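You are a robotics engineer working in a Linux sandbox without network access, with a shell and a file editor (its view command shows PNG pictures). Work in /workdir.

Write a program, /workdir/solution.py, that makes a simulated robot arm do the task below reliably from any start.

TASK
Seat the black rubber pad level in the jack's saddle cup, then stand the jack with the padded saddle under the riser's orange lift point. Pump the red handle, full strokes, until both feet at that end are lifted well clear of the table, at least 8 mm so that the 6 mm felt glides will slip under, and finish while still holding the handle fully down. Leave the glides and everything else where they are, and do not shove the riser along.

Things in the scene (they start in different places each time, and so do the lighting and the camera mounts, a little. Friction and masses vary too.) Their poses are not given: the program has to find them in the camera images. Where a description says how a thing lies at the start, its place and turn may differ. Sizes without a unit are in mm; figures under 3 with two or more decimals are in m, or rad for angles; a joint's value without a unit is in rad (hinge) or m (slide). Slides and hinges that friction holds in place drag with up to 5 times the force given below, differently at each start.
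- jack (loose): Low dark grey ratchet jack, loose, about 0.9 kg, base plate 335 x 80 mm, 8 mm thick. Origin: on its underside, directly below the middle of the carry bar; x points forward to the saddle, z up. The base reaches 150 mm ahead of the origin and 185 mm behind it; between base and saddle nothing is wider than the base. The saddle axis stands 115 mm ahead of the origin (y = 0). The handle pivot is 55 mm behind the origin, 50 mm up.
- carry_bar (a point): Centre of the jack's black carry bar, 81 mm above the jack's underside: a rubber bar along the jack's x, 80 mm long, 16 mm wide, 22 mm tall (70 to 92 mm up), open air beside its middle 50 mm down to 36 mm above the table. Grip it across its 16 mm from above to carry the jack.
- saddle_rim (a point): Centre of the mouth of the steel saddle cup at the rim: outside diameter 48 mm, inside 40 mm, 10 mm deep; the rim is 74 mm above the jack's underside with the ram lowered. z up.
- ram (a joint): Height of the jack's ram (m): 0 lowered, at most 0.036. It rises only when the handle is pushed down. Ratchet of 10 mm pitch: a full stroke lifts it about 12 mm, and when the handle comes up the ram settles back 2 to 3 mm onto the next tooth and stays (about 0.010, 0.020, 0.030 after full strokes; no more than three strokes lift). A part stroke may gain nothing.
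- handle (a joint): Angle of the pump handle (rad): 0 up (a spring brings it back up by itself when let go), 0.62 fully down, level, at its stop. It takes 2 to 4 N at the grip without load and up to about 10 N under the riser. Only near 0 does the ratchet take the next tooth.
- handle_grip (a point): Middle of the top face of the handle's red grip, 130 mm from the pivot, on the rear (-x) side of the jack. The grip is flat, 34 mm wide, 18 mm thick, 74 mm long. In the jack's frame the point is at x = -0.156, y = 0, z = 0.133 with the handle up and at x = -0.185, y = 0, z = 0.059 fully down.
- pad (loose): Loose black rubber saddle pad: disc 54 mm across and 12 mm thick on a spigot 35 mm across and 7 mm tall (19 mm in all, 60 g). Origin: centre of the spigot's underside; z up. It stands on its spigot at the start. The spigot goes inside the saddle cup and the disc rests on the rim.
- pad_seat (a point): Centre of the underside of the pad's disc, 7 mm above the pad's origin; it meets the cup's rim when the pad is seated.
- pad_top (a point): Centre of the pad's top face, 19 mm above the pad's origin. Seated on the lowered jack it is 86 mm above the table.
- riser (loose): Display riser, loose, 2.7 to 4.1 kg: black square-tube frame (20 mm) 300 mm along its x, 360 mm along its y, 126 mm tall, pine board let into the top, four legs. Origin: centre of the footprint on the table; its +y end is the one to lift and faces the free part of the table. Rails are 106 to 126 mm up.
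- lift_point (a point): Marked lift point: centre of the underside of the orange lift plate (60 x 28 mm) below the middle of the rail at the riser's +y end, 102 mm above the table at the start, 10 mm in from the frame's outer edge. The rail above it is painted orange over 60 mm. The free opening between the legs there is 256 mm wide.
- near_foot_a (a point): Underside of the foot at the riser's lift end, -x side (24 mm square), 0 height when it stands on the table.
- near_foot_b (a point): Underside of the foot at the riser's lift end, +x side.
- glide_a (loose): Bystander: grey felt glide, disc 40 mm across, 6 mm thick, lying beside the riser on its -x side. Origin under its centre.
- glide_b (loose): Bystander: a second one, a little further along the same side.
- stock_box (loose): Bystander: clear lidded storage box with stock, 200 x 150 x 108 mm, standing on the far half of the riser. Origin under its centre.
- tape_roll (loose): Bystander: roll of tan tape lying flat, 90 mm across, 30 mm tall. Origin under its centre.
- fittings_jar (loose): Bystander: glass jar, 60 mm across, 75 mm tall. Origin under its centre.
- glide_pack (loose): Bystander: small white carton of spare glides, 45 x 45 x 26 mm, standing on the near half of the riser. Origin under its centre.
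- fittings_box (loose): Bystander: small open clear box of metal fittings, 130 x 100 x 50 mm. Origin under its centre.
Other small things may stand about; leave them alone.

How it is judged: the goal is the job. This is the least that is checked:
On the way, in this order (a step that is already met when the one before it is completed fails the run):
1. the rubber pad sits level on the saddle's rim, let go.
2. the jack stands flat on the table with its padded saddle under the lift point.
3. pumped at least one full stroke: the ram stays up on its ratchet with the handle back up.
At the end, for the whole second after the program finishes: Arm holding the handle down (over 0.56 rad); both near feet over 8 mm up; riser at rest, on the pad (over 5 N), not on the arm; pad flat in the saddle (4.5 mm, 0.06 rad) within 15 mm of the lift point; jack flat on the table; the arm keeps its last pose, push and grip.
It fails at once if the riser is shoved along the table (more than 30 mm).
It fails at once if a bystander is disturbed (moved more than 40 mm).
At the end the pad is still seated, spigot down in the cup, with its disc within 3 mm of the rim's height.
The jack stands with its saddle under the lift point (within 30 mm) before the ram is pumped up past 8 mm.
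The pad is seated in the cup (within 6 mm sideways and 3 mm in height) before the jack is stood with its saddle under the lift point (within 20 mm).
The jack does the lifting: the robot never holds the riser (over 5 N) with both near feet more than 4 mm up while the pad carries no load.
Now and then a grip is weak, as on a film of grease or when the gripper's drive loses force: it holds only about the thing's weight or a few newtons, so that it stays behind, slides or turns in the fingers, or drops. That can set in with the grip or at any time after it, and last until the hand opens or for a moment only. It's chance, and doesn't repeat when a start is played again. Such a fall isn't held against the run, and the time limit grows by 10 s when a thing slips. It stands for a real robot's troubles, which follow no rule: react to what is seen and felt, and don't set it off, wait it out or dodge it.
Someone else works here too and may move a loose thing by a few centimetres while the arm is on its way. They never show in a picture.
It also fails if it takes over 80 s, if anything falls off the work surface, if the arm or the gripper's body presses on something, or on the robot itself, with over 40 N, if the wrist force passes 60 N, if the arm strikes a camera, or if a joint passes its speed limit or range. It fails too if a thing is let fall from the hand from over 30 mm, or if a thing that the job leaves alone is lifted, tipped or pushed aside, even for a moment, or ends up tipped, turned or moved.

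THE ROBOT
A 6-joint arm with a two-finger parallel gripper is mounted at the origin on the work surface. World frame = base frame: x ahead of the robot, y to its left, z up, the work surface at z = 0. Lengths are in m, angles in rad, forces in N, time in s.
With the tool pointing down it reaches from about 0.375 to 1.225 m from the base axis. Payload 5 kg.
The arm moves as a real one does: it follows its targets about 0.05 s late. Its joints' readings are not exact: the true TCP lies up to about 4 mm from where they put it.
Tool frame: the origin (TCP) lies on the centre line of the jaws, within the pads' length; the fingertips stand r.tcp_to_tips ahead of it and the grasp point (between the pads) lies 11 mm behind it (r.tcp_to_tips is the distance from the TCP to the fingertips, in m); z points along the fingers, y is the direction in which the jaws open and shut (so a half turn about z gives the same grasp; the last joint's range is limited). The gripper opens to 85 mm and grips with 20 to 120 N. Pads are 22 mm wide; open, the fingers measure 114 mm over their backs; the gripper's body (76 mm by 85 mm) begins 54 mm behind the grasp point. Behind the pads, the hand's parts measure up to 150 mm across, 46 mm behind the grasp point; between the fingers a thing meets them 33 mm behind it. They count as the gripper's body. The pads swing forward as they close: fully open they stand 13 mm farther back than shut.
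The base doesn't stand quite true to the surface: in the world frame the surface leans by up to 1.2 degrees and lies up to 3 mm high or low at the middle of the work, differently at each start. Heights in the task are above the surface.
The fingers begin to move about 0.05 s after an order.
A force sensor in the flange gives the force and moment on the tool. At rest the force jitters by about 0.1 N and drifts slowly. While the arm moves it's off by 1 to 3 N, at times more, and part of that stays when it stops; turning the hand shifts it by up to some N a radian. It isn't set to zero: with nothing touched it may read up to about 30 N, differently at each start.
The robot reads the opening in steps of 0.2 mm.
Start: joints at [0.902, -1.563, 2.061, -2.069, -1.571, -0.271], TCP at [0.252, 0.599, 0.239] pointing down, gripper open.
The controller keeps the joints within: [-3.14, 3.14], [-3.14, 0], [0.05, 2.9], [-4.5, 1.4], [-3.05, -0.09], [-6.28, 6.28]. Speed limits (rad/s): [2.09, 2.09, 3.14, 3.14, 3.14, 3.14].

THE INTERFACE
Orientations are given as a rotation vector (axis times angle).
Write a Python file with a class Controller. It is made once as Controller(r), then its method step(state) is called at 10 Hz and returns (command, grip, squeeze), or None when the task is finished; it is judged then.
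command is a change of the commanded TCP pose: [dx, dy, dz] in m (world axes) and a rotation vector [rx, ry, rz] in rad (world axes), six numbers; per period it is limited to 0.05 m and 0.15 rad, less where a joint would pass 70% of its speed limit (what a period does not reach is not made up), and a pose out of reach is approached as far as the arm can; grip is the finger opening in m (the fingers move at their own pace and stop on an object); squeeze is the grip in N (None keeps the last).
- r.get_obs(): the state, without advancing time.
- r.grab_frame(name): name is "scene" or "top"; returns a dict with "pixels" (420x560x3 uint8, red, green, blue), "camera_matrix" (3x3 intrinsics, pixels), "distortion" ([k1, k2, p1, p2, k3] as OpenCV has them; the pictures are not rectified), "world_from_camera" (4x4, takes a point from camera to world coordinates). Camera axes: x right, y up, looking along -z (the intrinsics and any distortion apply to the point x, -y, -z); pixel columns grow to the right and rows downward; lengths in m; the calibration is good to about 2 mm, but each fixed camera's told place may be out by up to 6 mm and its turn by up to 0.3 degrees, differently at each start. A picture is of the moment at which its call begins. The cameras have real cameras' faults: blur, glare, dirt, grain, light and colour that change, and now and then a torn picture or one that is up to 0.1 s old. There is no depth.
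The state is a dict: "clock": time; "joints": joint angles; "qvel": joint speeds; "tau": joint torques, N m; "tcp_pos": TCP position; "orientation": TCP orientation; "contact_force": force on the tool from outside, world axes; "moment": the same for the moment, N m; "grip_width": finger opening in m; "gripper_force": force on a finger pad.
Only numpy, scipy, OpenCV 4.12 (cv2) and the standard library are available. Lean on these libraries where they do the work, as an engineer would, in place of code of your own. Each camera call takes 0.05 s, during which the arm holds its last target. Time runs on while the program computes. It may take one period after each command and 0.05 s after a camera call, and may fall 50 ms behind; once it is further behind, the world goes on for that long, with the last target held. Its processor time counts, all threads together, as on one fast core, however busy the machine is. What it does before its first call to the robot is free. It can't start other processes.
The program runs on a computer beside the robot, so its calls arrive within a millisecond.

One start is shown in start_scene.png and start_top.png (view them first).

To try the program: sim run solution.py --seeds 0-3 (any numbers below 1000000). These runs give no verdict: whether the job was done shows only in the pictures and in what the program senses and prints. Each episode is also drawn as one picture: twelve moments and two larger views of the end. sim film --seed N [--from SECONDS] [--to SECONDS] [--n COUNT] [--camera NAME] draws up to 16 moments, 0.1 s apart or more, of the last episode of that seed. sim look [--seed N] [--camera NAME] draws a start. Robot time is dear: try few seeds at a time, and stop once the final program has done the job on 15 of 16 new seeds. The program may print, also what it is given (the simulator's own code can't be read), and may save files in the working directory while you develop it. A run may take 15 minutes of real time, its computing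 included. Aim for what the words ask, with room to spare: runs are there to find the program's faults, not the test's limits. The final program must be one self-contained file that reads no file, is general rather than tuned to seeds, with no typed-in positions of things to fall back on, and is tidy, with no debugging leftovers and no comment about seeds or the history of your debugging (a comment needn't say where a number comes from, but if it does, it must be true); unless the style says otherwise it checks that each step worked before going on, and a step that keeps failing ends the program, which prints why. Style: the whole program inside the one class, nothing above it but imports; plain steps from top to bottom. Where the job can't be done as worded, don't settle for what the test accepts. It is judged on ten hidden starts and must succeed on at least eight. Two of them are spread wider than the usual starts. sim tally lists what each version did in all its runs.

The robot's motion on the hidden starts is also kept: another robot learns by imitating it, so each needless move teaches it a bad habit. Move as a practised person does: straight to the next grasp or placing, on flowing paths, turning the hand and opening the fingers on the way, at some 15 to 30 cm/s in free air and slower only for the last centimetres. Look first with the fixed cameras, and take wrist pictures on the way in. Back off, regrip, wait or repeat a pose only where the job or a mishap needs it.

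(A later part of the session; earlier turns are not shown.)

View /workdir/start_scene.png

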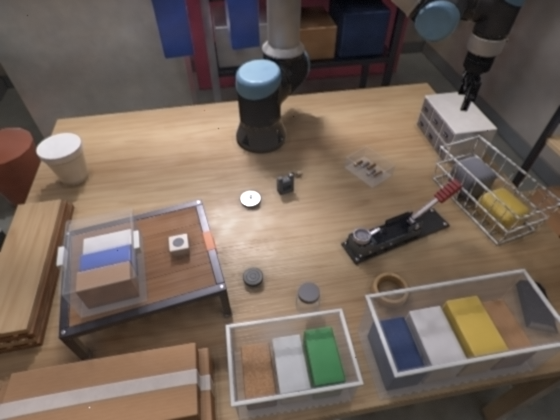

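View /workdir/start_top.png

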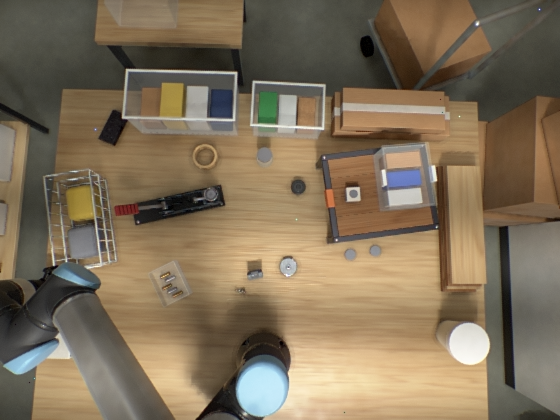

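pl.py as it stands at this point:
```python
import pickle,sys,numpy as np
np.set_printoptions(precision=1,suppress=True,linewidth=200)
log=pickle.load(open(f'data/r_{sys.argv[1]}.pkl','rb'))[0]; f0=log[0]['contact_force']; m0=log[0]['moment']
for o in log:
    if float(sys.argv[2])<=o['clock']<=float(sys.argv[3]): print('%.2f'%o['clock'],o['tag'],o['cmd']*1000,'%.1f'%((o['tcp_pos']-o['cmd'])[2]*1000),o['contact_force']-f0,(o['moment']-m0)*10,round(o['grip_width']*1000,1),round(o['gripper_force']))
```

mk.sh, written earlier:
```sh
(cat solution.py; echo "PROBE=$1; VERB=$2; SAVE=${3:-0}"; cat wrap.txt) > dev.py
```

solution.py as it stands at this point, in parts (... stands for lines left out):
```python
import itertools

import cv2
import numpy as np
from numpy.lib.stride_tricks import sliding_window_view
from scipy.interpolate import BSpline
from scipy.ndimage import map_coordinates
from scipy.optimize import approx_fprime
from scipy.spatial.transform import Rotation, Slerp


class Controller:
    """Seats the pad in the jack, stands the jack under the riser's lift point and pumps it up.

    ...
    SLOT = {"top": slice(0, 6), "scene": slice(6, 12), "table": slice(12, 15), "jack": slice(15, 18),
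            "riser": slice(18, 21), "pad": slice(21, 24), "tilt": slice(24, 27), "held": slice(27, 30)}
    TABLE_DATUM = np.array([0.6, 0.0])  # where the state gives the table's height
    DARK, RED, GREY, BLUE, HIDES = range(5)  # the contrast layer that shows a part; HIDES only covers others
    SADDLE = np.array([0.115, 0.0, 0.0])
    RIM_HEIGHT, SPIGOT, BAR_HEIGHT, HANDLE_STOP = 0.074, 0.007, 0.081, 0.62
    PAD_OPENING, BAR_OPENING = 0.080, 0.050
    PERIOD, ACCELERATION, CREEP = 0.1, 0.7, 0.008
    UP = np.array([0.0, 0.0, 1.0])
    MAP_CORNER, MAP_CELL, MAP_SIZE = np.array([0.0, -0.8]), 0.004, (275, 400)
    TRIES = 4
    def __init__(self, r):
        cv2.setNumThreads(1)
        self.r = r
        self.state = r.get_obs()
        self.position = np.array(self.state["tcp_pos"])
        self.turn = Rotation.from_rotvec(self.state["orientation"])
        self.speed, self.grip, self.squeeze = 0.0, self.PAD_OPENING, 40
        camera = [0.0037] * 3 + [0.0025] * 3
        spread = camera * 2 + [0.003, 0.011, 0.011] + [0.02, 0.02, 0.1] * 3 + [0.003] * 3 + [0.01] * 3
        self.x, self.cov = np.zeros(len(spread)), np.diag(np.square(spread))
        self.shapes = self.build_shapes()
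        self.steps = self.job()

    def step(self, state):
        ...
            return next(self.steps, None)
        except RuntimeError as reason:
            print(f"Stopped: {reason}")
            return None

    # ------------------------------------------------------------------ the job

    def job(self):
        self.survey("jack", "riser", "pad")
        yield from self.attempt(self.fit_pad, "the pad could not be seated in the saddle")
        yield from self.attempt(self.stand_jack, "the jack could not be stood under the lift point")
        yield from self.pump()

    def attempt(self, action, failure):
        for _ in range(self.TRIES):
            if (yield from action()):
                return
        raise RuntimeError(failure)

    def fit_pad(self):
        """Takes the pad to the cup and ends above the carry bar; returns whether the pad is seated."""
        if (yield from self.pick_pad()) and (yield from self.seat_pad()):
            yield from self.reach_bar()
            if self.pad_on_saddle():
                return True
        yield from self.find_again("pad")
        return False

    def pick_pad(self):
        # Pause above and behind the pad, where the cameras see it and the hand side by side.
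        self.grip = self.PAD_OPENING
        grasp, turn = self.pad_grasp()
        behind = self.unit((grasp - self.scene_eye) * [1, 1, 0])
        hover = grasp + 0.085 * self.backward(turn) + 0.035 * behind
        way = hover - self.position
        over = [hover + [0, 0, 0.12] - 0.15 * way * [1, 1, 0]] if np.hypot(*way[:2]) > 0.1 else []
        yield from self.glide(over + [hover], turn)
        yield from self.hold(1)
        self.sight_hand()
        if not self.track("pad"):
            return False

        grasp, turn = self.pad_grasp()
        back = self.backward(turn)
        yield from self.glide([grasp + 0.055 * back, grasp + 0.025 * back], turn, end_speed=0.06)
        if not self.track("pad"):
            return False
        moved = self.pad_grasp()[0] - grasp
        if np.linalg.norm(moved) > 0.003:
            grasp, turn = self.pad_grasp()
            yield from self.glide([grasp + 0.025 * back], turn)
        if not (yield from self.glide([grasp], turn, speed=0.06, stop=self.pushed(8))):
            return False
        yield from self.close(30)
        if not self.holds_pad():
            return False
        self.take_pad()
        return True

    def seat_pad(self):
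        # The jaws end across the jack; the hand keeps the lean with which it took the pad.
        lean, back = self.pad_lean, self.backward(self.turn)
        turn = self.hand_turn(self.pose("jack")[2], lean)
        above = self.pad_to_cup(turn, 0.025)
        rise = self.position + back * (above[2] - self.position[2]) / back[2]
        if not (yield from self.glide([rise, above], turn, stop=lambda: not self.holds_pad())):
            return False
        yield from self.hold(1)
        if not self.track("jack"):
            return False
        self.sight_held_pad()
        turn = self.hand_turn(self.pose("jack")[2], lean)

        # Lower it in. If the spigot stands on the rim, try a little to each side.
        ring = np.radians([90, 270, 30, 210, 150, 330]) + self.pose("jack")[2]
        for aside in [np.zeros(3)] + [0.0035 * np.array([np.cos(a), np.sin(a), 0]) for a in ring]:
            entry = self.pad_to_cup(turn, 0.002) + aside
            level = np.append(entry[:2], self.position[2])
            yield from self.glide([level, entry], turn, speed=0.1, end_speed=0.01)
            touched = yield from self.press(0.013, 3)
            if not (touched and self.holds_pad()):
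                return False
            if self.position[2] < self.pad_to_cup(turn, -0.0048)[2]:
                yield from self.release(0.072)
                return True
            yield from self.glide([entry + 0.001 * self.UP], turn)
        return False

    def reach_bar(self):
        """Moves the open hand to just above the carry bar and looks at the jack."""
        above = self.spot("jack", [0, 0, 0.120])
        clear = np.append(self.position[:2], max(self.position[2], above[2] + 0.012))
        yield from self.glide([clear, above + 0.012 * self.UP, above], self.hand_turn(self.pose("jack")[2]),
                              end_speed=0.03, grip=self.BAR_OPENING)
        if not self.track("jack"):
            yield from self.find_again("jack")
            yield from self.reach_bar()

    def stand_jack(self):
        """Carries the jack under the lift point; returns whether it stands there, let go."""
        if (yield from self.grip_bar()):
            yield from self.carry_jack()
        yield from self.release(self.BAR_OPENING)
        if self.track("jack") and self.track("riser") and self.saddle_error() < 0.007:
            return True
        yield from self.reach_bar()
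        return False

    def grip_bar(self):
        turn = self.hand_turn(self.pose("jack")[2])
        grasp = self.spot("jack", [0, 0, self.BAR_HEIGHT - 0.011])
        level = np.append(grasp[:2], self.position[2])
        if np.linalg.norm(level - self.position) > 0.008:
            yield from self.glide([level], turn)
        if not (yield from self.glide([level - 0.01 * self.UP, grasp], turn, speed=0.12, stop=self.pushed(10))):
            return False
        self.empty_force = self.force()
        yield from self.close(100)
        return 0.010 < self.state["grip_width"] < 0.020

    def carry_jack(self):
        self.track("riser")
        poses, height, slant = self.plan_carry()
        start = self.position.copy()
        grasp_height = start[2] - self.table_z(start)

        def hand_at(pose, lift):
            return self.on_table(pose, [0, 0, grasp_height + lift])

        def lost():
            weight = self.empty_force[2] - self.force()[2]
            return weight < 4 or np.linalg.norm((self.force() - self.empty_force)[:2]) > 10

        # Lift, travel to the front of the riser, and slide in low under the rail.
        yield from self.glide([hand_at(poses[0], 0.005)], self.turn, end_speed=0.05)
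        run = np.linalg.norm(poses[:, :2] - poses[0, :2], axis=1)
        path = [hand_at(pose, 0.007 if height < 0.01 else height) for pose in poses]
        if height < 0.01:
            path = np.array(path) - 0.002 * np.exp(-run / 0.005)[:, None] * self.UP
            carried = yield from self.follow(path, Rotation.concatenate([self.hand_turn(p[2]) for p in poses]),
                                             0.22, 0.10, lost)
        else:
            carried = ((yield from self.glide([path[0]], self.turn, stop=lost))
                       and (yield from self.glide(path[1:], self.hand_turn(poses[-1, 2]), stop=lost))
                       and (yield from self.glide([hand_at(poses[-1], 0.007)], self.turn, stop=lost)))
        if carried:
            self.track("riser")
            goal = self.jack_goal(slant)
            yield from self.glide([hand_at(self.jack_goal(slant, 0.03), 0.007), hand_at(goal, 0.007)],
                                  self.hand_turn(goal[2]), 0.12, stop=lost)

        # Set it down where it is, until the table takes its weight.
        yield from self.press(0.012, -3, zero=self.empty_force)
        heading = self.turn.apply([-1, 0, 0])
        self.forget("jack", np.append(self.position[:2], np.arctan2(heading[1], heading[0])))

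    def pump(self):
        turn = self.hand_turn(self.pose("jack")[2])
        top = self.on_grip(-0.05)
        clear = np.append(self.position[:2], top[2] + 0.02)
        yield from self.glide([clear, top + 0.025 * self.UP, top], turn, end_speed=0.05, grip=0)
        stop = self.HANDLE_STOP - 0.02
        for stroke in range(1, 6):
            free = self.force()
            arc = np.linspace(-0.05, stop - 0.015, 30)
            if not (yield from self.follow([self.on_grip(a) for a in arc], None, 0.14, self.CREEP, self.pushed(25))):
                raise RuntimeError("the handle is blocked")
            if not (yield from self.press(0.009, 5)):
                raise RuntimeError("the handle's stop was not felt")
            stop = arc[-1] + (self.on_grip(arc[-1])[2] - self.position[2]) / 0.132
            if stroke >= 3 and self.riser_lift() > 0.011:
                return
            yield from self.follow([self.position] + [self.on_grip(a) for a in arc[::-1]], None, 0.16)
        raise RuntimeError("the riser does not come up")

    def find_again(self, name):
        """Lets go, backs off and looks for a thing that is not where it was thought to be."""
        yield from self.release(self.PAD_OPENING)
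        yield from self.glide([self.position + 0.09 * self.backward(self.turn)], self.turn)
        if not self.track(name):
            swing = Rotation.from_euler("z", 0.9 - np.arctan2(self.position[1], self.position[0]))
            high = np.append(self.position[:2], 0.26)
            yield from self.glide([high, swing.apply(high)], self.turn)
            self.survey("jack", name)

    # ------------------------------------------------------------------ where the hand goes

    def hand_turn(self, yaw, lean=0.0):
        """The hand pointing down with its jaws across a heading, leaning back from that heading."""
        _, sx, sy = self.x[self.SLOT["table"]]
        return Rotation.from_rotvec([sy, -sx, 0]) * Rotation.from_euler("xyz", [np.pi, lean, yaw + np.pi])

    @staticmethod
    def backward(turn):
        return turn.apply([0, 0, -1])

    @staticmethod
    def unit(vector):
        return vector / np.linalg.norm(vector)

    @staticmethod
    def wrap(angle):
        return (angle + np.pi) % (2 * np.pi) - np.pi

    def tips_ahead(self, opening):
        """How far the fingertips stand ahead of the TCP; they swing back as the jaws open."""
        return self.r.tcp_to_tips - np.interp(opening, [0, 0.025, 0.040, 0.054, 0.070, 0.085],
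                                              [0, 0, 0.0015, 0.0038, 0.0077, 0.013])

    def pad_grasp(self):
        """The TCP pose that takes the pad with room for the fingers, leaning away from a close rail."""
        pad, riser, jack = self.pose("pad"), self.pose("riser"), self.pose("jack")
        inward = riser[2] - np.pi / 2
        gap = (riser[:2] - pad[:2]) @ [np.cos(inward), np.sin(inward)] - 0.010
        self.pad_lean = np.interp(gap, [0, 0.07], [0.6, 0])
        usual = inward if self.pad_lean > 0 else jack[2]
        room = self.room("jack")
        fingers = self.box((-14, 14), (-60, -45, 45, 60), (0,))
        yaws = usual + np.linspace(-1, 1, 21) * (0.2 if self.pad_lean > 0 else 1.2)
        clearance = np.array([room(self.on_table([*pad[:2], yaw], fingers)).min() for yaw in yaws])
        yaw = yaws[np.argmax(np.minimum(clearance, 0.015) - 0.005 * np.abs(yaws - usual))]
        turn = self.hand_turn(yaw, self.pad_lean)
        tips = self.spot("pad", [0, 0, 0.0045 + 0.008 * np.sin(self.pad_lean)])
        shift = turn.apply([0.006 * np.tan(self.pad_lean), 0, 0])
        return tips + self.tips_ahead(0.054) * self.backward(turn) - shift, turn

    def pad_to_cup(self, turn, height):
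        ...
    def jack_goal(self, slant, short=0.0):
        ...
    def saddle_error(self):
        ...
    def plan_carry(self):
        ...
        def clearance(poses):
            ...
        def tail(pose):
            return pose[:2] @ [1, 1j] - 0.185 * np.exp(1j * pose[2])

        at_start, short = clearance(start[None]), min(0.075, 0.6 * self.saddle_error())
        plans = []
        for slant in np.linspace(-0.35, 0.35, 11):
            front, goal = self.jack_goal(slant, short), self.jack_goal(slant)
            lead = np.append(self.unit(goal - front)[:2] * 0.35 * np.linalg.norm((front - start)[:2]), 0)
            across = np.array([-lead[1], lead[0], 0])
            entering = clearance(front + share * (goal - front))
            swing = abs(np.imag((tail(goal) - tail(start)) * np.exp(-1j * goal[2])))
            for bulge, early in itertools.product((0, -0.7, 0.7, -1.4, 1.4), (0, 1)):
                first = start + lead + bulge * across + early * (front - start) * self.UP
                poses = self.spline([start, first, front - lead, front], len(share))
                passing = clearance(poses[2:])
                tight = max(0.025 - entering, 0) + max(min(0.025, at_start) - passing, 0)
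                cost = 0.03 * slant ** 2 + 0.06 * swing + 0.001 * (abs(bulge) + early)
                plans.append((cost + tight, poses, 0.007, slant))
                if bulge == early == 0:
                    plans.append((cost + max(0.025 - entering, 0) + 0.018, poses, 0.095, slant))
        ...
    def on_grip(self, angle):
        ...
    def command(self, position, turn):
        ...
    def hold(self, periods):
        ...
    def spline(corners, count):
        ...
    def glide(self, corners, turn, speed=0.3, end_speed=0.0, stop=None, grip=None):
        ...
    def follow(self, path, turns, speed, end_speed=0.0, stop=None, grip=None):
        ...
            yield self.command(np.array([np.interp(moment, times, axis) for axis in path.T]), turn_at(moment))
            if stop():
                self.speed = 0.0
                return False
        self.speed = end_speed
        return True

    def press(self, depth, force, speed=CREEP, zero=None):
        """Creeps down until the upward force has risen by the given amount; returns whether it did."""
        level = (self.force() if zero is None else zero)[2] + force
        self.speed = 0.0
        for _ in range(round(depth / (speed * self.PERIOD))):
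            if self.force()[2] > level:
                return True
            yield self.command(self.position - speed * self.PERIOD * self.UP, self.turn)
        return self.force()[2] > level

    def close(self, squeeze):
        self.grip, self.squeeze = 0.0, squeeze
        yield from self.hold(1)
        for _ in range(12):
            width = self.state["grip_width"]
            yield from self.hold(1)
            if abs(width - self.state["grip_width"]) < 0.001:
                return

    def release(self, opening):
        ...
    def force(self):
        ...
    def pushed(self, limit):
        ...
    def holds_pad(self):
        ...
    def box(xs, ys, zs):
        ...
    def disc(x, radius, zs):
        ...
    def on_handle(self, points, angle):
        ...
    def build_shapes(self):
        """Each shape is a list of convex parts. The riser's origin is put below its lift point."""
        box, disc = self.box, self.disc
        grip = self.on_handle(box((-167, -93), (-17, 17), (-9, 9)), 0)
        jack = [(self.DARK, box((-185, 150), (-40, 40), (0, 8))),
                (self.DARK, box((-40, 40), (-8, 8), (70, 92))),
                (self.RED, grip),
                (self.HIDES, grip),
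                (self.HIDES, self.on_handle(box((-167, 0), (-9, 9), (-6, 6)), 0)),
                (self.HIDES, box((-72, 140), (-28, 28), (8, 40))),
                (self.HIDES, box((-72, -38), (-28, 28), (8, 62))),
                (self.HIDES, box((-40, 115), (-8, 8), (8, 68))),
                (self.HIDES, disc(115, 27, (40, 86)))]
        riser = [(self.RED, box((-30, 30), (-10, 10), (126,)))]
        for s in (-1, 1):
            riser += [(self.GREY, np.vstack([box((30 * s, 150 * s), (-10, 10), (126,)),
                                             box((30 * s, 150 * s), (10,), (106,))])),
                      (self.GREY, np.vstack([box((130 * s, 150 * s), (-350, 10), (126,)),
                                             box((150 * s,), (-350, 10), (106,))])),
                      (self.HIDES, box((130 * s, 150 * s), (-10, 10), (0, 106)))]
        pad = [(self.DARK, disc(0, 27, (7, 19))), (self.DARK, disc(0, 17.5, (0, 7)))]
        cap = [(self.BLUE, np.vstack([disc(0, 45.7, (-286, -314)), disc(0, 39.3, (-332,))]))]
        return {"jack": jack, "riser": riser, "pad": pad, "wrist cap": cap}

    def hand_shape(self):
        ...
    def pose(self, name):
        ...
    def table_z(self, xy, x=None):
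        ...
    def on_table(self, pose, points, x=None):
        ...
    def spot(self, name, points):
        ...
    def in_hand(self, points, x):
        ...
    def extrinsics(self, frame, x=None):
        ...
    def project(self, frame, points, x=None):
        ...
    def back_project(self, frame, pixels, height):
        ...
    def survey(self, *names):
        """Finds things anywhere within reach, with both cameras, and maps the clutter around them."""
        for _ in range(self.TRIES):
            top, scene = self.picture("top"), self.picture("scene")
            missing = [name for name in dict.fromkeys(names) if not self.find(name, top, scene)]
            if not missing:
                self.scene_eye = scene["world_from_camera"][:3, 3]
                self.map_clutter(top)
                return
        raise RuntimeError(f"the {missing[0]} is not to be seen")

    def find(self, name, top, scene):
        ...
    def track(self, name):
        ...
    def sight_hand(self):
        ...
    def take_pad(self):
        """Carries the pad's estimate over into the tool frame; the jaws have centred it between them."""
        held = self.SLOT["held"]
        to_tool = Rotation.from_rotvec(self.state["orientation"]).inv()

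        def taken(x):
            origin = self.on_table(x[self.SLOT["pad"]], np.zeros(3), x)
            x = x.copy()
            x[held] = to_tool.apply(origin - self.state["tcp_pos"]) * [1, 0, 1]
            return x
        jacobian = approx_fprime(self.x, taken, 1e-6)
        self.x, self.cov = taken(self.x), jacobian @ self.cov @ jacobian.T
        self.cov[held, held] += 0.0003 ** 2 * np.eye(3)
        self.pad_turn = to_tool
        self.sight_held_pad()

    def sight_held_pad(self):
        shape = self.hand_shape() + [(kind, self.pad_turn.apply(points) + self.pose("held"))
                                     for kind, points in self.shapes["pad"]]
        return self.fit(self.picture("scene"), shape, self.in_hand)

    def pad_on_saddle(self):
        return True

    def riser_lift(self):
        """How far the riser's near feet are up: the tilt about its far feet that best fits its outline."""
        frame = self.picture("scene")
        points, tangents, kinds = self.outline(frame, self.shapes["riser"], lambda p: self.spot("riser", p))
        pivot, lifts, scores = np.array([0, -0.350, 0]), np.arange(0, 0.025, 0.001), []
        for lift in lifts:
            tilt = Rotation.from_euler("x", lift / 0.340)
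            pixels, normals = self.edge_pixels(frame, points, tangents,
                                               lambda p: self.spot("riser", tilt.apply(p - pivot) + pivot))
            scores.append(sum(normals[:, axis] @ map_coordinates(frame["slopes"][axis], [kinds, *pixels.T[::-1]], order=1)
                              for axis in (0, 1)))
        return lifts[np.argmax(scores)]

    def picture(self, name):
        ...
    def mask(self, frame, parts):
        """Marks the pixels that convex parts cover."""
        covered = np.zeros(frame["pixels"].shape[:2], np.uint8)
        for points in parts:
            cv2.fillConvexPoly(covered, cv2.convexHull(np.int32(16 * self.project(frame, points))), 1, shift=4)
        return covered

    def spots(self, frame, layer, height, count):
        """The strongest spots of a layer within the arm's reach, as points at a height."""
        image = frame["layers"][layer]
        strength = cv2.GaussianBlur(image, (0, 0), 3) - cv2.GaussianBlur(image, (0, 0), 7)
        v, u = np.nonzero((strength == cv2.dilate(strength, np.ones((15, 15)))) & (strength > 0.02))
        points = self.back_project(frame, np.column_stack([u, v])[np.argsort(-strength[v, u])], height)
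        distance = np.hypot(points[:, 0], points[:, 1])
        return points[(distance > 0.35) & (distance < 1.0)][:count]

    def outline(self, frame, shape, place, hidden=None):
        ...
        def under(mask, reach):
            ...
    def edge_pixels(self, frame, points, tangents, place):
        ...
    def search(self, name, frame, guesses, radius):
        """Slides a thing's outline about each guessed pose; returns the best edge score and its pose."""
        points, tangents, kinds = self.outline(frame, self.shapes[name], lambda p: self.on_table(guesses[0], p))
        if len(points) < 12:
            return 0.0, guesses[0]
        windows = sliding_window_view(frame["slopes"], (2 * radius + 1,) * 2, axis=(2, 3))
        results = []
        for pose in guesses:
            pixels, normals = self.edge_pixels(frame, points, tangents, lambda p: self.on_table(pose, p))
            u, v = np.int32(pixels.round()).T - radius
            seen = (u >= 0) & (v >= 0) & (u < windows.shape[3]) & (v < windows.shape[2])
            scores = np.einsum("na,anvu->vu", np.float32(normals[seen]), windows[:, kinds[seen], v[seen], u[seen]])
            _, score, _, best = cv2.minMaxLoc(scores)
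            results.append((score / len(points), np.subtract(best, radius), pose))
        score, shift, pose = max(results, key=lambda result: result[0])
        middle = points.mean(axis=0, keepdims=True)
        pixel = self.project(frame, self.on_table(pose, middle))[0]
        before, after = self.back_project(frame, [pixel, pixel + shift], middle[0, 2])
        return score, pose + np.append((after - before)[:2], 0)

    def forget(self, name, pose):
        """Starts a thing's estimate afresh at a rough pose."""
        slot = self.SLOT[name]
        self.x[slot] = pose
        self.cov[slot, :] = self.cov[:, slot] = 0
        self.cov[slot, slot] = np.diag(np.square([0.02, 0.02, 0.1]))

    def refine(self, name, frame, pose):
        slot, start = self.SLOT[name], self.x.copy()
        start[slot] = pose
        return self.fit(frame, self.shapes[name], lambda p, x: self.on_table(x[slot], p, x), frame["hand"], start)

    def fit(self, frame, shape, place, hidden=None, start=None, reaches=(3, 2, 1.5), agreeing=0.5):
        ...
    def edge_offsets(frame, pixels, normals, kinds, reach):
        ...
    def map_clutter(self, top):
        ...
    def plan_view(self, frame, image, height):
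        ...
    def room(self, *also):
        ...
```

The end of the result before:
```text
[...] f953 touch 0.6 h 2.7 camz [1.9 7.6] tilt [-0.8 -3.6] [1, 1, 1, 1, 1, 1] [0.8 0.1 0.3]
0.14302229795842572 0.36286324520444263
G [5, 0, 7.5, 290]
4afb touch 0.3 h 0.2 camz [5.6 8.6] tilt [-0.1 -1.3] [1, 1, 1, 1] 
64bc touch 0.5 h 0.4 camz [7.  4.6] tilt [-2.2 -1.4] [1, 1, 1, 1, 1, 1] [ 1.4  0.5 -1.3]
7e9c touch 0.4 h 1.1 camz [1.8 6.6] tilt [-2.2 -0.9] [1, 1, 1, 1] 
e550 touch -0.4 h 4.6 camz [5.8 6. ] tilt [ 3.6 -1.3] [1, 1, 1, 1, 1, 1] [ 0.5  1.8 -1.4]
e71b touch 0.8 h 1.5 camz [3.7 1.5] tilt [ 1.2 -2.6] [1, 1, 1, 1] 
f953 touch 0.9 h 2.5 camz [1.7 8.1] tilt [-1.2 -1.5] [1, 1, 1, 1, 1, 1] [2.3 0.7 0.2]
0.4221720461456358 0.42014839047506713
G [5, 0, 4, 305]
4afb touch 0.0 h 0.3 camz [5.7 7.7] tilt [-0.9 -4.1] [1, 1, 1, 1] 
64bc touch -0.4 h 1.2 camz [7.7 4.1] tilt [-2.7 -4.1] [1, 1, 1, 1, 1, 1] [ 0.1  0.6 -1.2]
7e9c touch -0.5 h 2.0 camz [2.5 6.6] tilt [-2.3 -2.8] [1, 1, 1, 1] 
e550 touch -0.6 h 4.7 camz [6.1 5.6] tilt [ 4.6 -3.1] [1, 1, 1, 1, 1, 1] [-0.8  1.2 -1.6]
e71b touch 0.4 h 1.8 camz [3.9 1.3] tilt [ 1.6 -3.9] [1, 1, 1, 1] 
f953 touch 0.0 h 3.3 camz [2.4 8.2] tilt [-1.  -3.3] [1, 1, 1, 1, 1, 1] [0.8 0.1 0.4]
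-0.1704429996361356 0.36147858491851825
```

```bash
cd /workdir; python3 - <<'E'
import pickle,numpy as np
np.set_printoptions(precision=1,suppress=True)
for key in('64bc','e550','f953'):
    log,calls,truth,x=pickle.load(open(f'data/r_{key}.pkl','rb'))
    L=[o for o in log if o['tag']=='seat_pad' and o['clock']>truth['seat'][0]['clock']+.5][:-12]
    F=np.array([o['contact_force'] for o in L]);M=np.array([o['moment'] for o in L])
    print(1/np.polyfit(M[:,0],F[:,1],1)[0],1/np.polyfit(M[:,1],F[:,0],1)[0])
    for i,o in enumerate(log[:-1]):
        if o['tag']=='seat_pad/press' and log[i+1]['tag']=='seat_pad':
            F=o['contact_force']-np.mean([q['contact_force'] for q in log[i-5:i-2]],0) if 0 else o['contact_force']-log[i-3]['contact_force'];M=o['moment']-log[i-3]['moment']
            print(key,(o['tcp_pos']-truth['cup'])*1000,F,[np.array([-l*F[0]-M[1],M[0]-l*F[1]])/F[2]*1000 for l in(.19,.29)])
E
python3 pl.py 64bc 8.6 12.3
```

```text
0.26147363414111 -0.19163630353867514
64bc [0.6 2.7 2.7] [-1.7 -2.4  4.8] [array([-27.3, -12.6]), array([ 7.1, 38.2])]
64bc [4.2 1.9 4.4] [-3.2 -0.2 11.3] [array([-44. ,   9.1]), array([-15.7,  11.1])]
64bc [-2.7  3.7  4.4] [-1.3 -0.2  6.3] [array([-14.2,  -0.9]), array([6.4, 1.5])]
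64bc [ 1.5 -0.6 -2.2] [-0.1  0.1  5.3] [array([-15.2,  -4.1]), array([-13.4,  -5.5])]
0.18439957947602312 -0.19811538731194556
e550 [ 0.5  1.6 -2.1] [-1.7 -0.7  8.6] [array([ 6.3, 20.7]), array([25.7, 28.5])]
0.3466031849515641 -0.28354066079557866
f953 [ 0.9 -0.4 -1.8] [-2.3 -0.  13.5] [array([ -9. , -40.9]), array([  7.8, -40.6])]
8.65 seat_pad [468.  151.6 105.5] -0.0 [ 0.6 -0.4 -0.3] [-0.6  0.   0.2] 52.9 32
8.75 seat_pad [468.  151.6 105.5] -0.0 [ 0.3 -0.9 -0.4] [-0.6  0.3  0.2] 52.9 32
8.95 seat_pad [467.7 151.5 102.8] 1.3 [-0.5 -0.4  0. ] [-0.7  0.3  0.2] 52.9 32
9.05 seat_pad [467.6 151.4  95. ] 3.8 [-0.2 -0.4  0.4] [-0.4  0.4 -0.1] 52.9 32
9.15 seat_pad [467.5 151.4  86.7] 3.8 [-0.1 -0.4  1.1] [-0.4  0.5  0.1] 52.9 32
9.25 seat_pad [467.5 151.4  83. ] 1.4 [-0.2 -0.6  0.1] [-0.7  0.6  0.1] 52.9 32
9.35 seat_pad/press [467.5 151.4  82.2] 0.1 [ 0.2 -0.7  0.5] [-0.8  0.4  0.2] 52.9 32
9.45 seat_pad/press [467.5 151.4  81.4] 0.3 [-0.5 -0.9 -0.1] [-0.8  0.5  0.2] 52.9 32
9.55 seat_pad/press [467.5 151.4  80.6] 0.3 [-0.6 -0.9  0.3] [-1.3  0.8  0.2] 52.9 32
9.65 seat_pad/press [467.5 151.4  79.8] 0.4 [-1.5 -3.1  5.3] [-6.   4.9  0.3] 52.9 32
9.75 seat_pad [467.5 151.4  81.9] -1.0 [-0.2 -0.9 -0.5] [-0.7  0.3  0.3] 52.9 32
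9.85 seat_pad [467.5 151.4  84. ] -1.0 [-0.1 -0.6  0. ] [-0.5  0.2  0.1] 52.9 32
9.95 seat_pad [469.2 150.9  83.9] 0.1 [ 0.  -0.7 -0.6] [-0.5 -0.1  0.1] 52.9 32
10.05 seat_pad [470.9 150.5  83. ] 0.5 [-0.  -0.5 -0.4] [-0.5  0.1  0. ] 52.9 32
10.15 seat_pad/press [470.9 150.5  82.2] 0.4 [ 0.3 -0.5 -0.9] [-0.6 -0.4  0.2] 52.9 32
10.25 seat_pad/press [470.9 150.5  81.4] 0.5 [-3.2 -1.  10.7] [ 0.1 11.   0.4] 52.9 36
10.35 seat_pad [470.9 150.5  82.7] -0.4 [-1.5 -0.5  2.4] [-0.9  4.6  0.3] 52.9 33
10.45 seat_pad [470.9 150.5  84. ] -0.6 [-0.2  0.1 -0.8] [-0.3  0.1 -0.2] 52.9 32
10.55 seat_pad [467.7 151.3  84. ] 0.1 [ 0.1 -0.5 -0.5] [-0.6 -0.3 -0. ] 52.9 32
10.65 seat_pad [464.1 152.3  83. ] 0.4 [-0.2 -0.4 -0.7] [-0.8  0.   0.2] 52.9 32
10.75 seat_pad/press [464.1 152.3  82.2] 0.3 [ 0.1 -1.   1.2] [-1.1 -0.2  0.4] 52.9 32
10.85 seat_pad/press [464.1 152.3  81.4] 0.5 [-1.2 -0.6  5.8] [-1.  3.  0.] 52.9 35
10.95 seat_pad [464.1 152.3  82.7] -0.5 [-0.9 -0.5  2.6] [-0.4  3.1  0.2] 52.9 34
11.05 seat_pad [464.1 152.3  84. ] -0.6 [ 0.4 -0.7  0.1] [-0.8  0.1  0.1] 52.9 32
11.15 seat_pad [466.2 150.3  83.9] 0.0 [-0.1 -0.4 -1.1] [-0.4  0.2  0.3] 52.9 32
11.25 seat_pad [468.4 148.   83. ] 0.4 [-0.1 -0.4 -0.2] [-0.7  0.1  0.1] 52.9 32
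11.35 seat_pad/press [468.4 148.   82.2] 0.4 [ 0.3 -0.4 -0.7] [-0.6 -0.3  0. ] 52.9 32
11.45 seat_pad/press [468.4 148.   81.4] 0.3 [-0.2 -0.1 -0.5] [-0.4 -0.1  0.1] 52.9 32
11.55 seat_pad/press [468.4 148.   80.6] 0.3 [ 0.  -0.5 -0.5] [-0.5  0.2  0. ] 52.9 32
11.65 seat_pad/press [468.4 148.   79.8] 0.3 [ 0.5 -0.2 -0.1] [-0.3  0.3 -0.1] 52.9 32
11.75 seat_pad/press [468.4 148.   79. ] 0.3 [-1.1 -0.7 -0.5] [-0.5  0.4  0. ] 52.9 32
11.85 seat_pad/press [468.4 148.   78.2] 0.3 [-0.8 -0.6 -0. ] [-0.6  0.5  0.1] 52.9 32
11.95 seat_pad/press [468.4 148.   77.4] 0.3 [-0.6 -0.5 -0.9] [-0.5  0.3 -0. ] 52.9 32
12.05 seat_pad/press [468.4 148.   76.6] 0.3 [-0.2 -0.3 -0.2] [-0.5  0.4  0. ] 52.9 32
12.15 seat_pad/press [468.4 148.   75.8] 0.3 [-0.2 -0.7  0.1] [-0.8  0.3  0.2] 52.9 32
12.25 seat_pad/press [468.4 148.   75. ] 0.3 [-0.7 -0.4  4.5] [-0.6  1.3  0. ] 52.9 32
```

```bash
cd /workdir; python3 - <<'E'
s=open('solution.py').read()
def rep(a,b):
    global s
    assert a in s,a
    s=s.replace(a,b)
def between(a,b,t):
    global s
    i=s.index(a); j=s.index(b,i); s=s[:i]+t+s[j:]
rep("(-286, -314)), disc(0, 39.3, (-332,))","(-295, -323)), disc(0, 39.3, (-341,))")
rep("[0.0037] * 3","[0.0045] * 3")
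rep("        self.shapes = self.build_shapes()\n","""        self.shapes = self.build_shapes()
        self.pad_height = self.pad_lean = 0.0  # what the pad stands on, and the hand's lean in taking it
        self.pad_turn = self.empty_force = self.scene_eye = self.clutter = None
""")
between("    def job(self):","    # ------------------------------------------------------------------ where the hand",'''    def job(self):
        self.survey("riser", "jack", "pad")
        yield from self.attempt(self.fit_pad, "the pad could not be seated in the saddle")
        yield from self.attempt(self.stand_jack, "the jack could not be stood under the lift point")
        yield from self.pump()

    def attempt(self, action, failure):
        for _ in range(self.TRIES):
            if (yield from action()):
                return
        raise RuntimeError(failure)

    def fit_pad(self):
        """Takes the pad to the cup and goes on to the carry bar; returns whether the pad is seated."""
        if (yield from self.pick_pad()) and (yield from self.seat_pad()):
            yield from self.reach_bar()
            off_centre = self.pad_off_saddle()
            if off_centre is None or np.linalg.norm(off_centre) < 0.006:
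                return True
        yield from self.find_pad_again()
        return False

    def pick_pad(self):
        # Pause above and behind the pad, where the cameras see it and the hand side by side.
        self.grip = self.PAD_OPENING
        grasp, turn = self.pad_grasp()
        hover = self.viewpoint(grasp, turn)
        way = (hover - self.position) * [1, 1, 0]
        over = [hover + 0.12 * self.UP - 0.15 * way] if np.linalg.norm(way) > 0.06 else []
        yield from self.glide(over + [hover], turn)
        yield from self.hold(1)
        self.sight_hand()
        if self.pad_height == 0 and not self.track("pad"):
            return False

        grasp, turn = self.pad_grasp()
        back = self.backward(turn)
        if not ((yield from self.glide([grasp + 0.06 * back, grasp + 0.022 * back], turn, 0.2, 0.08))
                and (yield from self.glide([grasp], turn, 0.08, stop=self.pushed(8)))):
            return False
        yield from self.close(30)
        if not self.holds_pad():
            return False
        self.take_pad()
        return True

    def seat_pad(self):
        # The jaws end across the jack; the hand keeps the lean with which it took the pad.
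        turn, back = self.hand_turn(self.pose("jack")[2], self.pad_lean), self.backward(self.turn)
        above = self.pad_to_cup(turn, 0.025)
        rise = self.position + back * (above[2] - self.position[2]) / back[2]
        if not (yield from self.glide([rise, above], turn, stop=lambda: not self.holds_pad())):
            return False
        yield from self.hold(1)
        if not (self.holds_pad() and self.track("jack")):
            return False
        self.follow_slip()

        turn = self.hand_turn(self.pose("jack")[2], self.pad_lean)
        entry = self.pad_to_cup(turn, 0.003)
        yield from self.glide([np.append(entry[:2], self.position[2]), entry], turn, 0.12, self.CREEP, self.pushed(4))
        if not (yield from self.feel_into_cup()):
            return False
        yield from self.release(0.072)
        return True

    def feel_into_cup(self):
        """Lowers the spigot into the cup, trying a little to each side if it stops short."""
        centre, free = self.position[:2].copy(), self.force()
        seated = self.pad_to_cup(self.turn, -0.0045)[2]
        hint = None
        for side in np.radians([0, 180, 60, 300, 120, 240, 0]):
            if not (yield from self.press(0.015, free[2] + 3)) or not self.holds_pad():
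                return False
            if self.position[2] < seated:
                return True
            # The rim's edge pushes the spigot towards the middle, so that side is tried first.
            push = self.force() - free
            hint = np.arctan2(push[1], push[0]) if hint is None else hint
            lifted = self.position + 0.003 * self.UP
            yield from self.glide([lifted], self.turn)
            aside = np.append(centre + 0.0032 * np.array([np.cos(hint + side), np.sin(hint + side)]), lifted[2])
            moment = np.array(self.state["moment"])
            if not (yield from self.glide([aside], self.turn, 0.012,
                                          stop=lambda: np.linalg.norm(self.state["moment"] - moment) > 0.25)):
                # It met the cup's wall: it is inside, and has slid down in the fingers.
                yield from self.glide([self.position - 0.002 * self.unit(aside - lifted)], self.turn)
                return (yield from self.press(0.012, free[2] + 3))
        return False

    def find_pad_again(self):
        """Lets go, backs off and looks for the pad: on the saddle, where it stood, or anywhere."""
        yield from self.release(self.PAD_OPENING)
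        yield from self.glide([self.position + 0.04 * self.backward(self.turn),
                               self.viewpoint(self.position, self.turn)], self.turn)
        off_centre = self.pad_off_saddle() if self.track("jack") else None
        if off_centre is not None and np.linalg.norm(off_centre) < 0.009:
            self.pad_height = self.RIM_HEIGHT
            self.forget("pad", np.append(self.spot("jack", self.SADDLE + 0.08 * self.UP)[:2] + off_centre, 0), 0.002)
            return
        self.pad_height, stood = 0.0, self.pose("pad")[:2].copy()
        if not self.track("pad") or np.linalg.norm(self.pose("pad")[:2] - stood) > 0.02:
            yield from self.stand_back()
            self.survey("jack", "pad")

    def stand_back(self):
        """Swings the arm aside, out of the top camera's view of the work."""
        high = np.append(self.position[:2], 0.26)
        swing = Rotation.from_euler("z", 0.9 - np.arctan2(high[1], high[0]))
        yield from self.glide([high, swing.apply(high)], self.turn)

    def reach_bar(self):
        """Moves the open hand to just above the carry bar and looks at the jack from there."""
        for _ in range(self.TRIES):
            above = self.spot("jack", [0, 0, 0.120])
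            clear = np.append(self.position[:2], max(self.position[2], above[2] + 0.012))
            over = np.append(above[:2], clear[2])
            yield from self.glide([clear, over, above], self.hand_turn(self.pose("jack")[2]),
                                  end_speed=0.03, grip=self.BAR_OPENING)
            if self.track("jack"):
                return
            yield from self.stand_back()
            self.survey("jack")
        raise RuntimeError("the jack is not to be seen from above its carry bar")

    def stand_jack(self):
        """Carries the jack under the lift point; returns whether it stands there, let go."""
        gripped = yield from self.grip_bar()
        if gripped:
            yield from self.carry_jack()
        yield from self.release(self.BAR_OPENING)
        seen = self.track("jack")
        if seen and self.track("riser") and self.saddle_error() < 0.007:
            return True
        if not (gripped and seen and np.linalg.norm(self.pose("jack")[:2] - self.position[:2]) < 0.012):
            yield from self.reach_bar()
        return False

    def grip_bar(self):
        turn = self.hand_turn(self.pose("jack")[2])
        grasp = self.spot("jack", [0, 0, self.BAR_HEIGHT - 0.011])
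        level = np.append(grasp[:2], self.position[2])
        if np.linalg.norm(level - self.position) > 0.012:
            yield from self.glide([level], turn)
        if not (yield from self.glide([(level + grasp) / 2, grasp], turn, 0.12, stop=self.pushed(10))):
            return False
        self.empty_force = self.force()
        yield from self.close(100)
        return 0.010 < self.state["grip_width"] < 0.020

    def carry_jack(self):
        """Carries the jack in under the rail, or until it slips or meets something, and sets it down."""
        self.track("riser")
        poses, over_clutter, slant = self.plan_carry()
        grasp_height = self.position[2] - self.table_z(self.position)

        def hand_at(pose, lift=0.007):
            return self.on_table(pose, [0, 0, grasp_height + lift])

        def mishap():
            load = self.force() - self.empty_force
            return load[2] > -4 or np.linalg.norm(load[:2]) > 10

        yield from self.glide([hand_at(poses[0])], self.turn, end_speed=0.03)
        if over_clutter:
            carried = yield from self.glide([hand_at(pose, lift) for pose, lift in (
                (poses[0], 0.09), (poses[0], 0.1), (poses[-1], 0.1), (poses[-1], 0.09), (poses[-1], 0.007))],
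                self.hand_turn(poses[-1, 2]), 0.22, stop=mishap)
        else:
            turns = Rotation.concatenate([self.hand_turn(pose[2]) for pose in poses])
            carried = yield from self.follow([hand_at(pose) for pose in poses], turns, 0.22, 0.10, mishap)
        if carried:
            self.track("riser")
            goal = self.jack_goal(slant)
            yield from self.glide([(self.position + hand_at(goal)) / 2, hand_at(goal)],
                                  self.hand_turn(goal[2]), 0.12, stop=mishap)

        if not (yield from self.press(0.12, self.empty_force[2] - 3)):
            raise RuntimeError("the table was not felt under the jack")
        heading = self.turn.apply([-1, 0, 0])
        self.forget("jack", np.append(self.position[:2], np.arctan2(heading[1], heading[0])))

    def pump(self):
        """Pushes the handle to its stop with shut fingers, stroke by stroke, and ends holding it down."""
        up, near_stop = -0.05, self.HANDLE_STOP - 0.02
        top = self.on_grip(up)
        clear = np.append(self.position[:2], top[2] + 0.02)
        yield from self.glide([clear, top + 0.025 * self.UP, top], self.hand_turn(self.pose("jack")[2]),
                              end_speed=0.05, grip=0)
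        arc = [self.on_grip(angle) for angle in np.linspace(up, near_stop, 30)]
        for stroke in range(1, 6):
            if stroke > 1:
                yield from self.follow([self.position] + arc[::-1], None, 0.16)
            if not (yield from self.follow(arc, None, 0.14, self.CREEP, self.pushed(25))):
                raise RuntimeError("the handle is blocked")
            if not (yield from self.press(0.010, self.force()[2] + 4)):
                raise RuntimeError("the handle's stop was not felt")
            if stroke >= 3 and any(self.riser_lift() > 0.011 for _ in range(2)):
                return
        raise RuntimeError("the riser is not seen to come up")

''')
rep('''    def tips_ahead(self''','''    def viewpoint(self, grasp, turn):
        """A TCP position above a grasp, and a little beyond it as the scene camera sees it."""
        return grasp + 0.085 * self.backward(turn) + 0.035 * self.unit((grasp - self.scene_eye) * [1, 1, 0])

    def tips_ahead(self''')
rep('''        tips = self.spot("pad", [0, 0, 0.0045 + 0.008 * np.sin(self.pad_lean)])''','''        tips = self.spot("pad", [0, 0, self.pad_height + 0.004 + 0.008 * np.sin(self.pad_lean)])''')
rep('room = self.room("jack")','room = self.room() if self.pad_height else self.room("jack")')
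rep("plans.append((cost + tight, poses, 0.007, slant))","plans.append((cost + tight, poses, False, slant))")
rep("poses, 0.095, slant))","poses, True, slant))")
between("    def press(","    def close(",'''    def press(self, depth, level):
        """Creeps down until the upward force reads more than the level; returns whether it did."""
        self.speed = 0.0
        for _ in range(round(depth / (self.CREEP * self.PERIOD))):
            if self.force()[2] > level:
                return True
            yield self.command(self.position - self.CREEP * self.PERIOD * self.UP, self.turn)
        return self.force()[2] > level

''')
rep('self.on_table(x[self.SLOT["pad"]], np.zeros(3), x)','self.on_table(x[self.SLOT["pad"]], self.pad_height * self.UP, x)')
between("        self.sight_held_pad()\n\n    def sight_held_pad","    def riser_lift",'''        shape = self.hand_shape() + [(kind, to_tool.apply(points) + self.pose("held"))
                                     for kind, points in self.shapes["pad"]]
        if self.pad_height == 0:
            frame = self.picture("scene")
            self.fit(frame, shape, self.in_hand, self.behind_riser(frame))

    def follow_slip(self):
        """Looks at the pad in the hand and takes over its new place if it has clearly slid."""
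        held, before = self.SLOT["held"], (self.x.copy(), self.cov.copy())
        frame = self.picture("scene")
        hidden = frame["hand"] | self.mask(frame, [self.spot("jack", points) for _, points in self.shapes["jack"]])
        self.cov[held, held] += np.diag(np.square([0.004, 0, 0.006]))
        self.fit(frame, self.shapes["pad"], lambda p, x: self.in_hand(self.pad_turn.apply(p) + x[held], x), hidden)
        if np.linalg.norm((self.x[held] - before[0][held]) / [0.002, 1, 0.004]) < 1:
            self.x, self.cov = before

    def pad_off_saddle(self):
        """How far (x, y) the outline above the saddle is from a seated pad's; None if it cannot be seen."""
        frame = self.picture("scene")
        disc = [(self.DARK, self.disc(115, 27, (74, 86)))]
        hidden = frame["hand"] | self.mask(frame, [self.spot("jack", points) for _, points in self.shapes["jack"][:-1]])
        points, tangents, kinds = self.outline(frame, disc, lambda p: self.spot("jack", p), hidden)
        if len(points) < 10:
            return None
        pixels, normals = self.edge_pixels(frame, points, tangents, lambda p: self.spot("jack", p))
        offsets, contrast = self.edge_offsets(frame, pixels, normals, kinds, 5)
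        if np.mean(contrast > 0.06) < 0.6:
            return None
        shift = least_squares(lambda d: (normals @ d - offsets - 0.3)[contrast > 0.06], [0, 0], loss="soft_l1", f_scale=0.3).x
        centre = self.project(frame, self.spot("jack", [self.SADDLE + 0.08 * self.UP]))[0]
        return np.diff(self.back_project(frame, [centre, centre + shift], 0.08), axis=0)[0, :2]

''')
rep("import approx_fprime","import approx_fprime, least_squares")
rep("def forget(self, name, pose):","def forget(self, name, pose, spread=0.02):")
rep("np.square([0.02, 0.02, 0.1]))\n\n    def refine","np.square([spread, spread, 5 * spread]))\n\n    def refine")
rep('''        return self.fit(frame, self.shapes[name], lambda p, x: self.on_table(x[slot], p, x), frame["hand"], start)''','''        hidden = frame["hand"] if name == "riser" else frame["hand"] | self.behind_riser(frame)
        return self.fit(frame, self.shapes[name], lambda p, x: self.on_table(x[slot], p, x), hidden, start)''')
rep('''    def spots(self''','''    def behind_riser(self, frame):
        return self.mask(frame, [self.spot("riser", self.box((-150, 150), (-350, 10), (102, 126)))])

    def spots(self''')
rep('''        points, tangents, kinds = self.outline(frame, self.shapes[name], lambda p: self.on_table(guesses[0], p))
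''','''        hidden = self.behind_riser(frame) if name == "pad" else None
        points, tangents, kinds = self.outline(frame, self.shapes[name], lambda p: self.on_table(guesses[0], p), hidden)
''')
rep('''        results = []
        for pose in guesses:''','''        nearness = 1 - 0.15 * np.sum(np.mgrid[-radius:radius + 1, -radius:radius + 1] ** 2, axis=0) / 22 ** 2
        results = []
        for pose in guesses:''')
rep("cv2.minMaxLoc(scores)\n            results","cv2.minMaxLoc(scores * nearness)\n            results")
rep("dict.fromkeys(names)","names")
open('solution.py','w').write(s)

s=open('wrap.txt').read()
rep("find_again'.split()","find_pad_again stand_back'.split()")
rep("n=='find_again'","n in('find_pad_again','stand_back')")
rep("    def riser_lift","""    def pad_off_saddle(s):
        d=Base.pad_off_saddle(s); s.say('off saddle',None if d is None else d*1000,'frame',len(s.r.calls)-1); return d
    def follow_slip(s):
        a=s.pose('held').copy(); s.peek=1; Base.follow_slip(s); s.peek=0; s.say('slip',(s.raw-a)*1000,'taken',(s.pose('held')-a)*1000)
    def plan_carry(s):
        p=Base.plan_carry(s)
        if p[1]: s.say('HIGH carry')
        return p
    def riser_lift""")
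rep("        if not ok: s.say('  fit","        s.raw=s.pose('held').copy()\n        if not ok: s.say('  fit")
rep("elif VERB or not ok or t=='carry_jack': s.say(t,'press',ok,'%.1f'%((z-s.position[2])*1000))","else: s.ev.append(round((z-s.position[2])*1000,1))")
rep("print('key',key)","print('key',key,'presses',np.array(s.ev),'last force',np.array(st['contact_force'])-s.log[0]['contact_force'])")
open('wrap.txt','w').write(s)
E
mkdir -p old; mv data/r_* old/; sh mk.sh 0 0 1; sim run dev.py --seeds 3-6
```

```text
seed 3: ran (23.4 s, 0.45 s of it while the program computed)
  peaks (forces smoothed over 0.04 s; joint_speed as a share of its limit): {'wrist_N': 18.56, 'joint_speed': 0.33}; upsets: ['pad was moved 25 mm at 2.5 s']
  printed:
    3.8 track pad True [-13.   21.2 -37. ] frame 4 1
    6.9   fit failed scene 2 frame 7
    6.9 slip [0. 0. 0.] taken [0. 0. 0.]
    8.7 pad depth -7.4 True lean 0.00
    10.0 off saddle [-0.3  0.2] frame 9
    22.1 lift 0.015 saddle err 2.5
    key 7e9c presses [7.2 3.2 4.  4. ] last force [-3.8  4.7 14.8]
seed 4: ran (21.27 s, 0.42 s of it while the program computed)
  peaks (forces smoothed over 0.04 s; joint_speed as a share of its limit): {'wrist_N': 17.53, 'joint_speed': 0.45}
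  printed:
    6.4   fit failed scene 2 frame 7
    6.4 slip [0. 0. 0.] taken [0. 0. 0.]
    7.9 pad depth -5.8 True lean 0.00
    9.2 off saddle [-0.9 -0.6] frame 9
    19.9 lift 0.016 saddle err 3.1
    key e71b presses [6.4 1.6 2.4 2.4] last force [-1.9 -2.9 15.7]
seed 5: ran (23.37 s, 0.42 s of it while the program computed)
  peaks (forces smoothed over 0.04 s; joint_speed as a share of its limit): {'wrist_N': 18.46, 'joint_speed': 0.33}
  printed:
    6.9   fit failed scene 2 frame 7
    6.9 slip [0. 0. 0.] taken [0. 0. 0.]
    8.6 pad depth -7.4 True lean 0.00
    10.0 off saddle [-0.1  0.2] frame 9
    22.0 lift 0.014 saddle err 3.5
    key 64bc presses [7.2 4.  4.  4. ] last force [-2.9  2.6 15.1]
seed 6: ran (22.38 s, 0.43 s of it while the program computed)
  peaks (forces smoothed over 0.04 s; joint_speed as a share of its limit): {'wrist_N': 14.91, 'joint_speed': 0.29}
  printed:
    6.4   fit failed scene 2 frame 7
    6.4 slip [0. 0. 0.] taken [0. 0. 0.]
    8.1 pad depth -7.4 True lean 0.00
    9.5 off saddle [-0.1  0. ] frame 9
    13.9 track jack True [  0.9   2.9 -11.2] frame 12 1
    21.0 lift 0.016 saddle err 2.7
    key 3ff2 presses [6.4 4.  4.  4. ] last force [-4.5  2.  12.4]
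seed 3 drawn, picture: /workdir/pics/film_31_3.png
seed 4 drawn, picture: /workdir/pics/film_31_4.png
seed 5 drawn, picture: /workdir/pics/film_31_5.png
seed 6 drawn, picture: /workdir/pics/film_31_6.png
4 run
```

```bash
cd /workdir; cat > sh2.py <<'E'
import sys,pickle,cv2,numpy as np
from solution import Controller
from scipy.spatial.transform import Rotation
np.set_printoptions(precision=1,suppress=True,linewidth=220)
class R:
    tcp_to_tips=.008
    def get_obs(s): return s.o
    def grab_frame(s,n): return s.f
class C(Controller):
    def outline(s,fr,sh,pl,hidden=None):
        o=Controller.outline(s,fr,sh,pl,hidden); s.px=s.project(fr,pl(o[0])) if len(o[0]) else []; s.hid=hidden; return o
    def fit(s,*a,**k):
        ok=Controller.fit(s,*a,**k); print(ok,len(s.px),(s.pose('held')-s.h0)*1000,np.sqrt(np.diag(s.cov))[27:]*1000); return ok
ims=[]
for key in sys.argv[1:]:
    log,calls,truth,xe=pickle.load(open(key,'rb'))
    g=[i for i,k in enumerate(calls) if .047<k[1]['grip_width']<.058]; i=g[1]
    if i+1<len(calls) and .047<calls[i+1][1]['grip_width']<.058 and calls[i+1][1]['clock']-calls[i][1]['clock']<.2: i+=1
    n,o,f,x,cov=calls[i]; r=R(); r.o=o; r.f=f; c=C(r); c.x=x.copy(); c.cov=cov.copy(); c.h0=c.pose('held').copy()
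    c.pad_turn=Rotation.from_rotvec(calls[g[0]][1]['orientation']).inv(); c.follow_slip()
    u,v=c.project(dict(f,name=n),o['tcp_pos'][None])[0].astype(int); S=8; H=24
    im=(255*(f['pixels'][:,:,::-1]/255)**.7).astype(np.uint8); im[c.hid>0,2]+=25
    im=cv2.resize(im[v-H:v+H,u-H:u+H],None,fx=S,fy=S,interpolation=cv2.INTER_CUBIC)
    for q in c.px: cv2.circle(im,tuple(np.int32((q-[u-H,v-H]+.5)*S)),1,(0,255,0),-1)
    ims.append(im)
ims+=[ims[0]*0]*(-len(ims)%4); cv2.imwrite('z.png',np.vstack([np.hstack(ims[i:i+4]) for i in range(0,len(ims),4)]))
E
python3 sh2.py data/r_* old/r_{4afb,f953,e550,64bc}.pkl
```

View /workdir/z.png

```text
False 3 [0. 0. 0.] [4.1 0.3 6.1]
False 6 [0. 0. 0.] [4.1 0.3 6.1]
False 2 [0. 0. 0.] [4.1 0.3 6.1]
False 0 [0. 0. 0.] [4.1 0.3 6.1]
False 0 [0. 0. 0.] [4.1 0.3 6.1]
False 7 [0. 0. 0.] [4.1 0.3 6.1]
False 1 [0. 0. 0.] [4.1 0.3 6.1]
False 7 [0. 0. 0.] [4.3 0.3 6.1]
```

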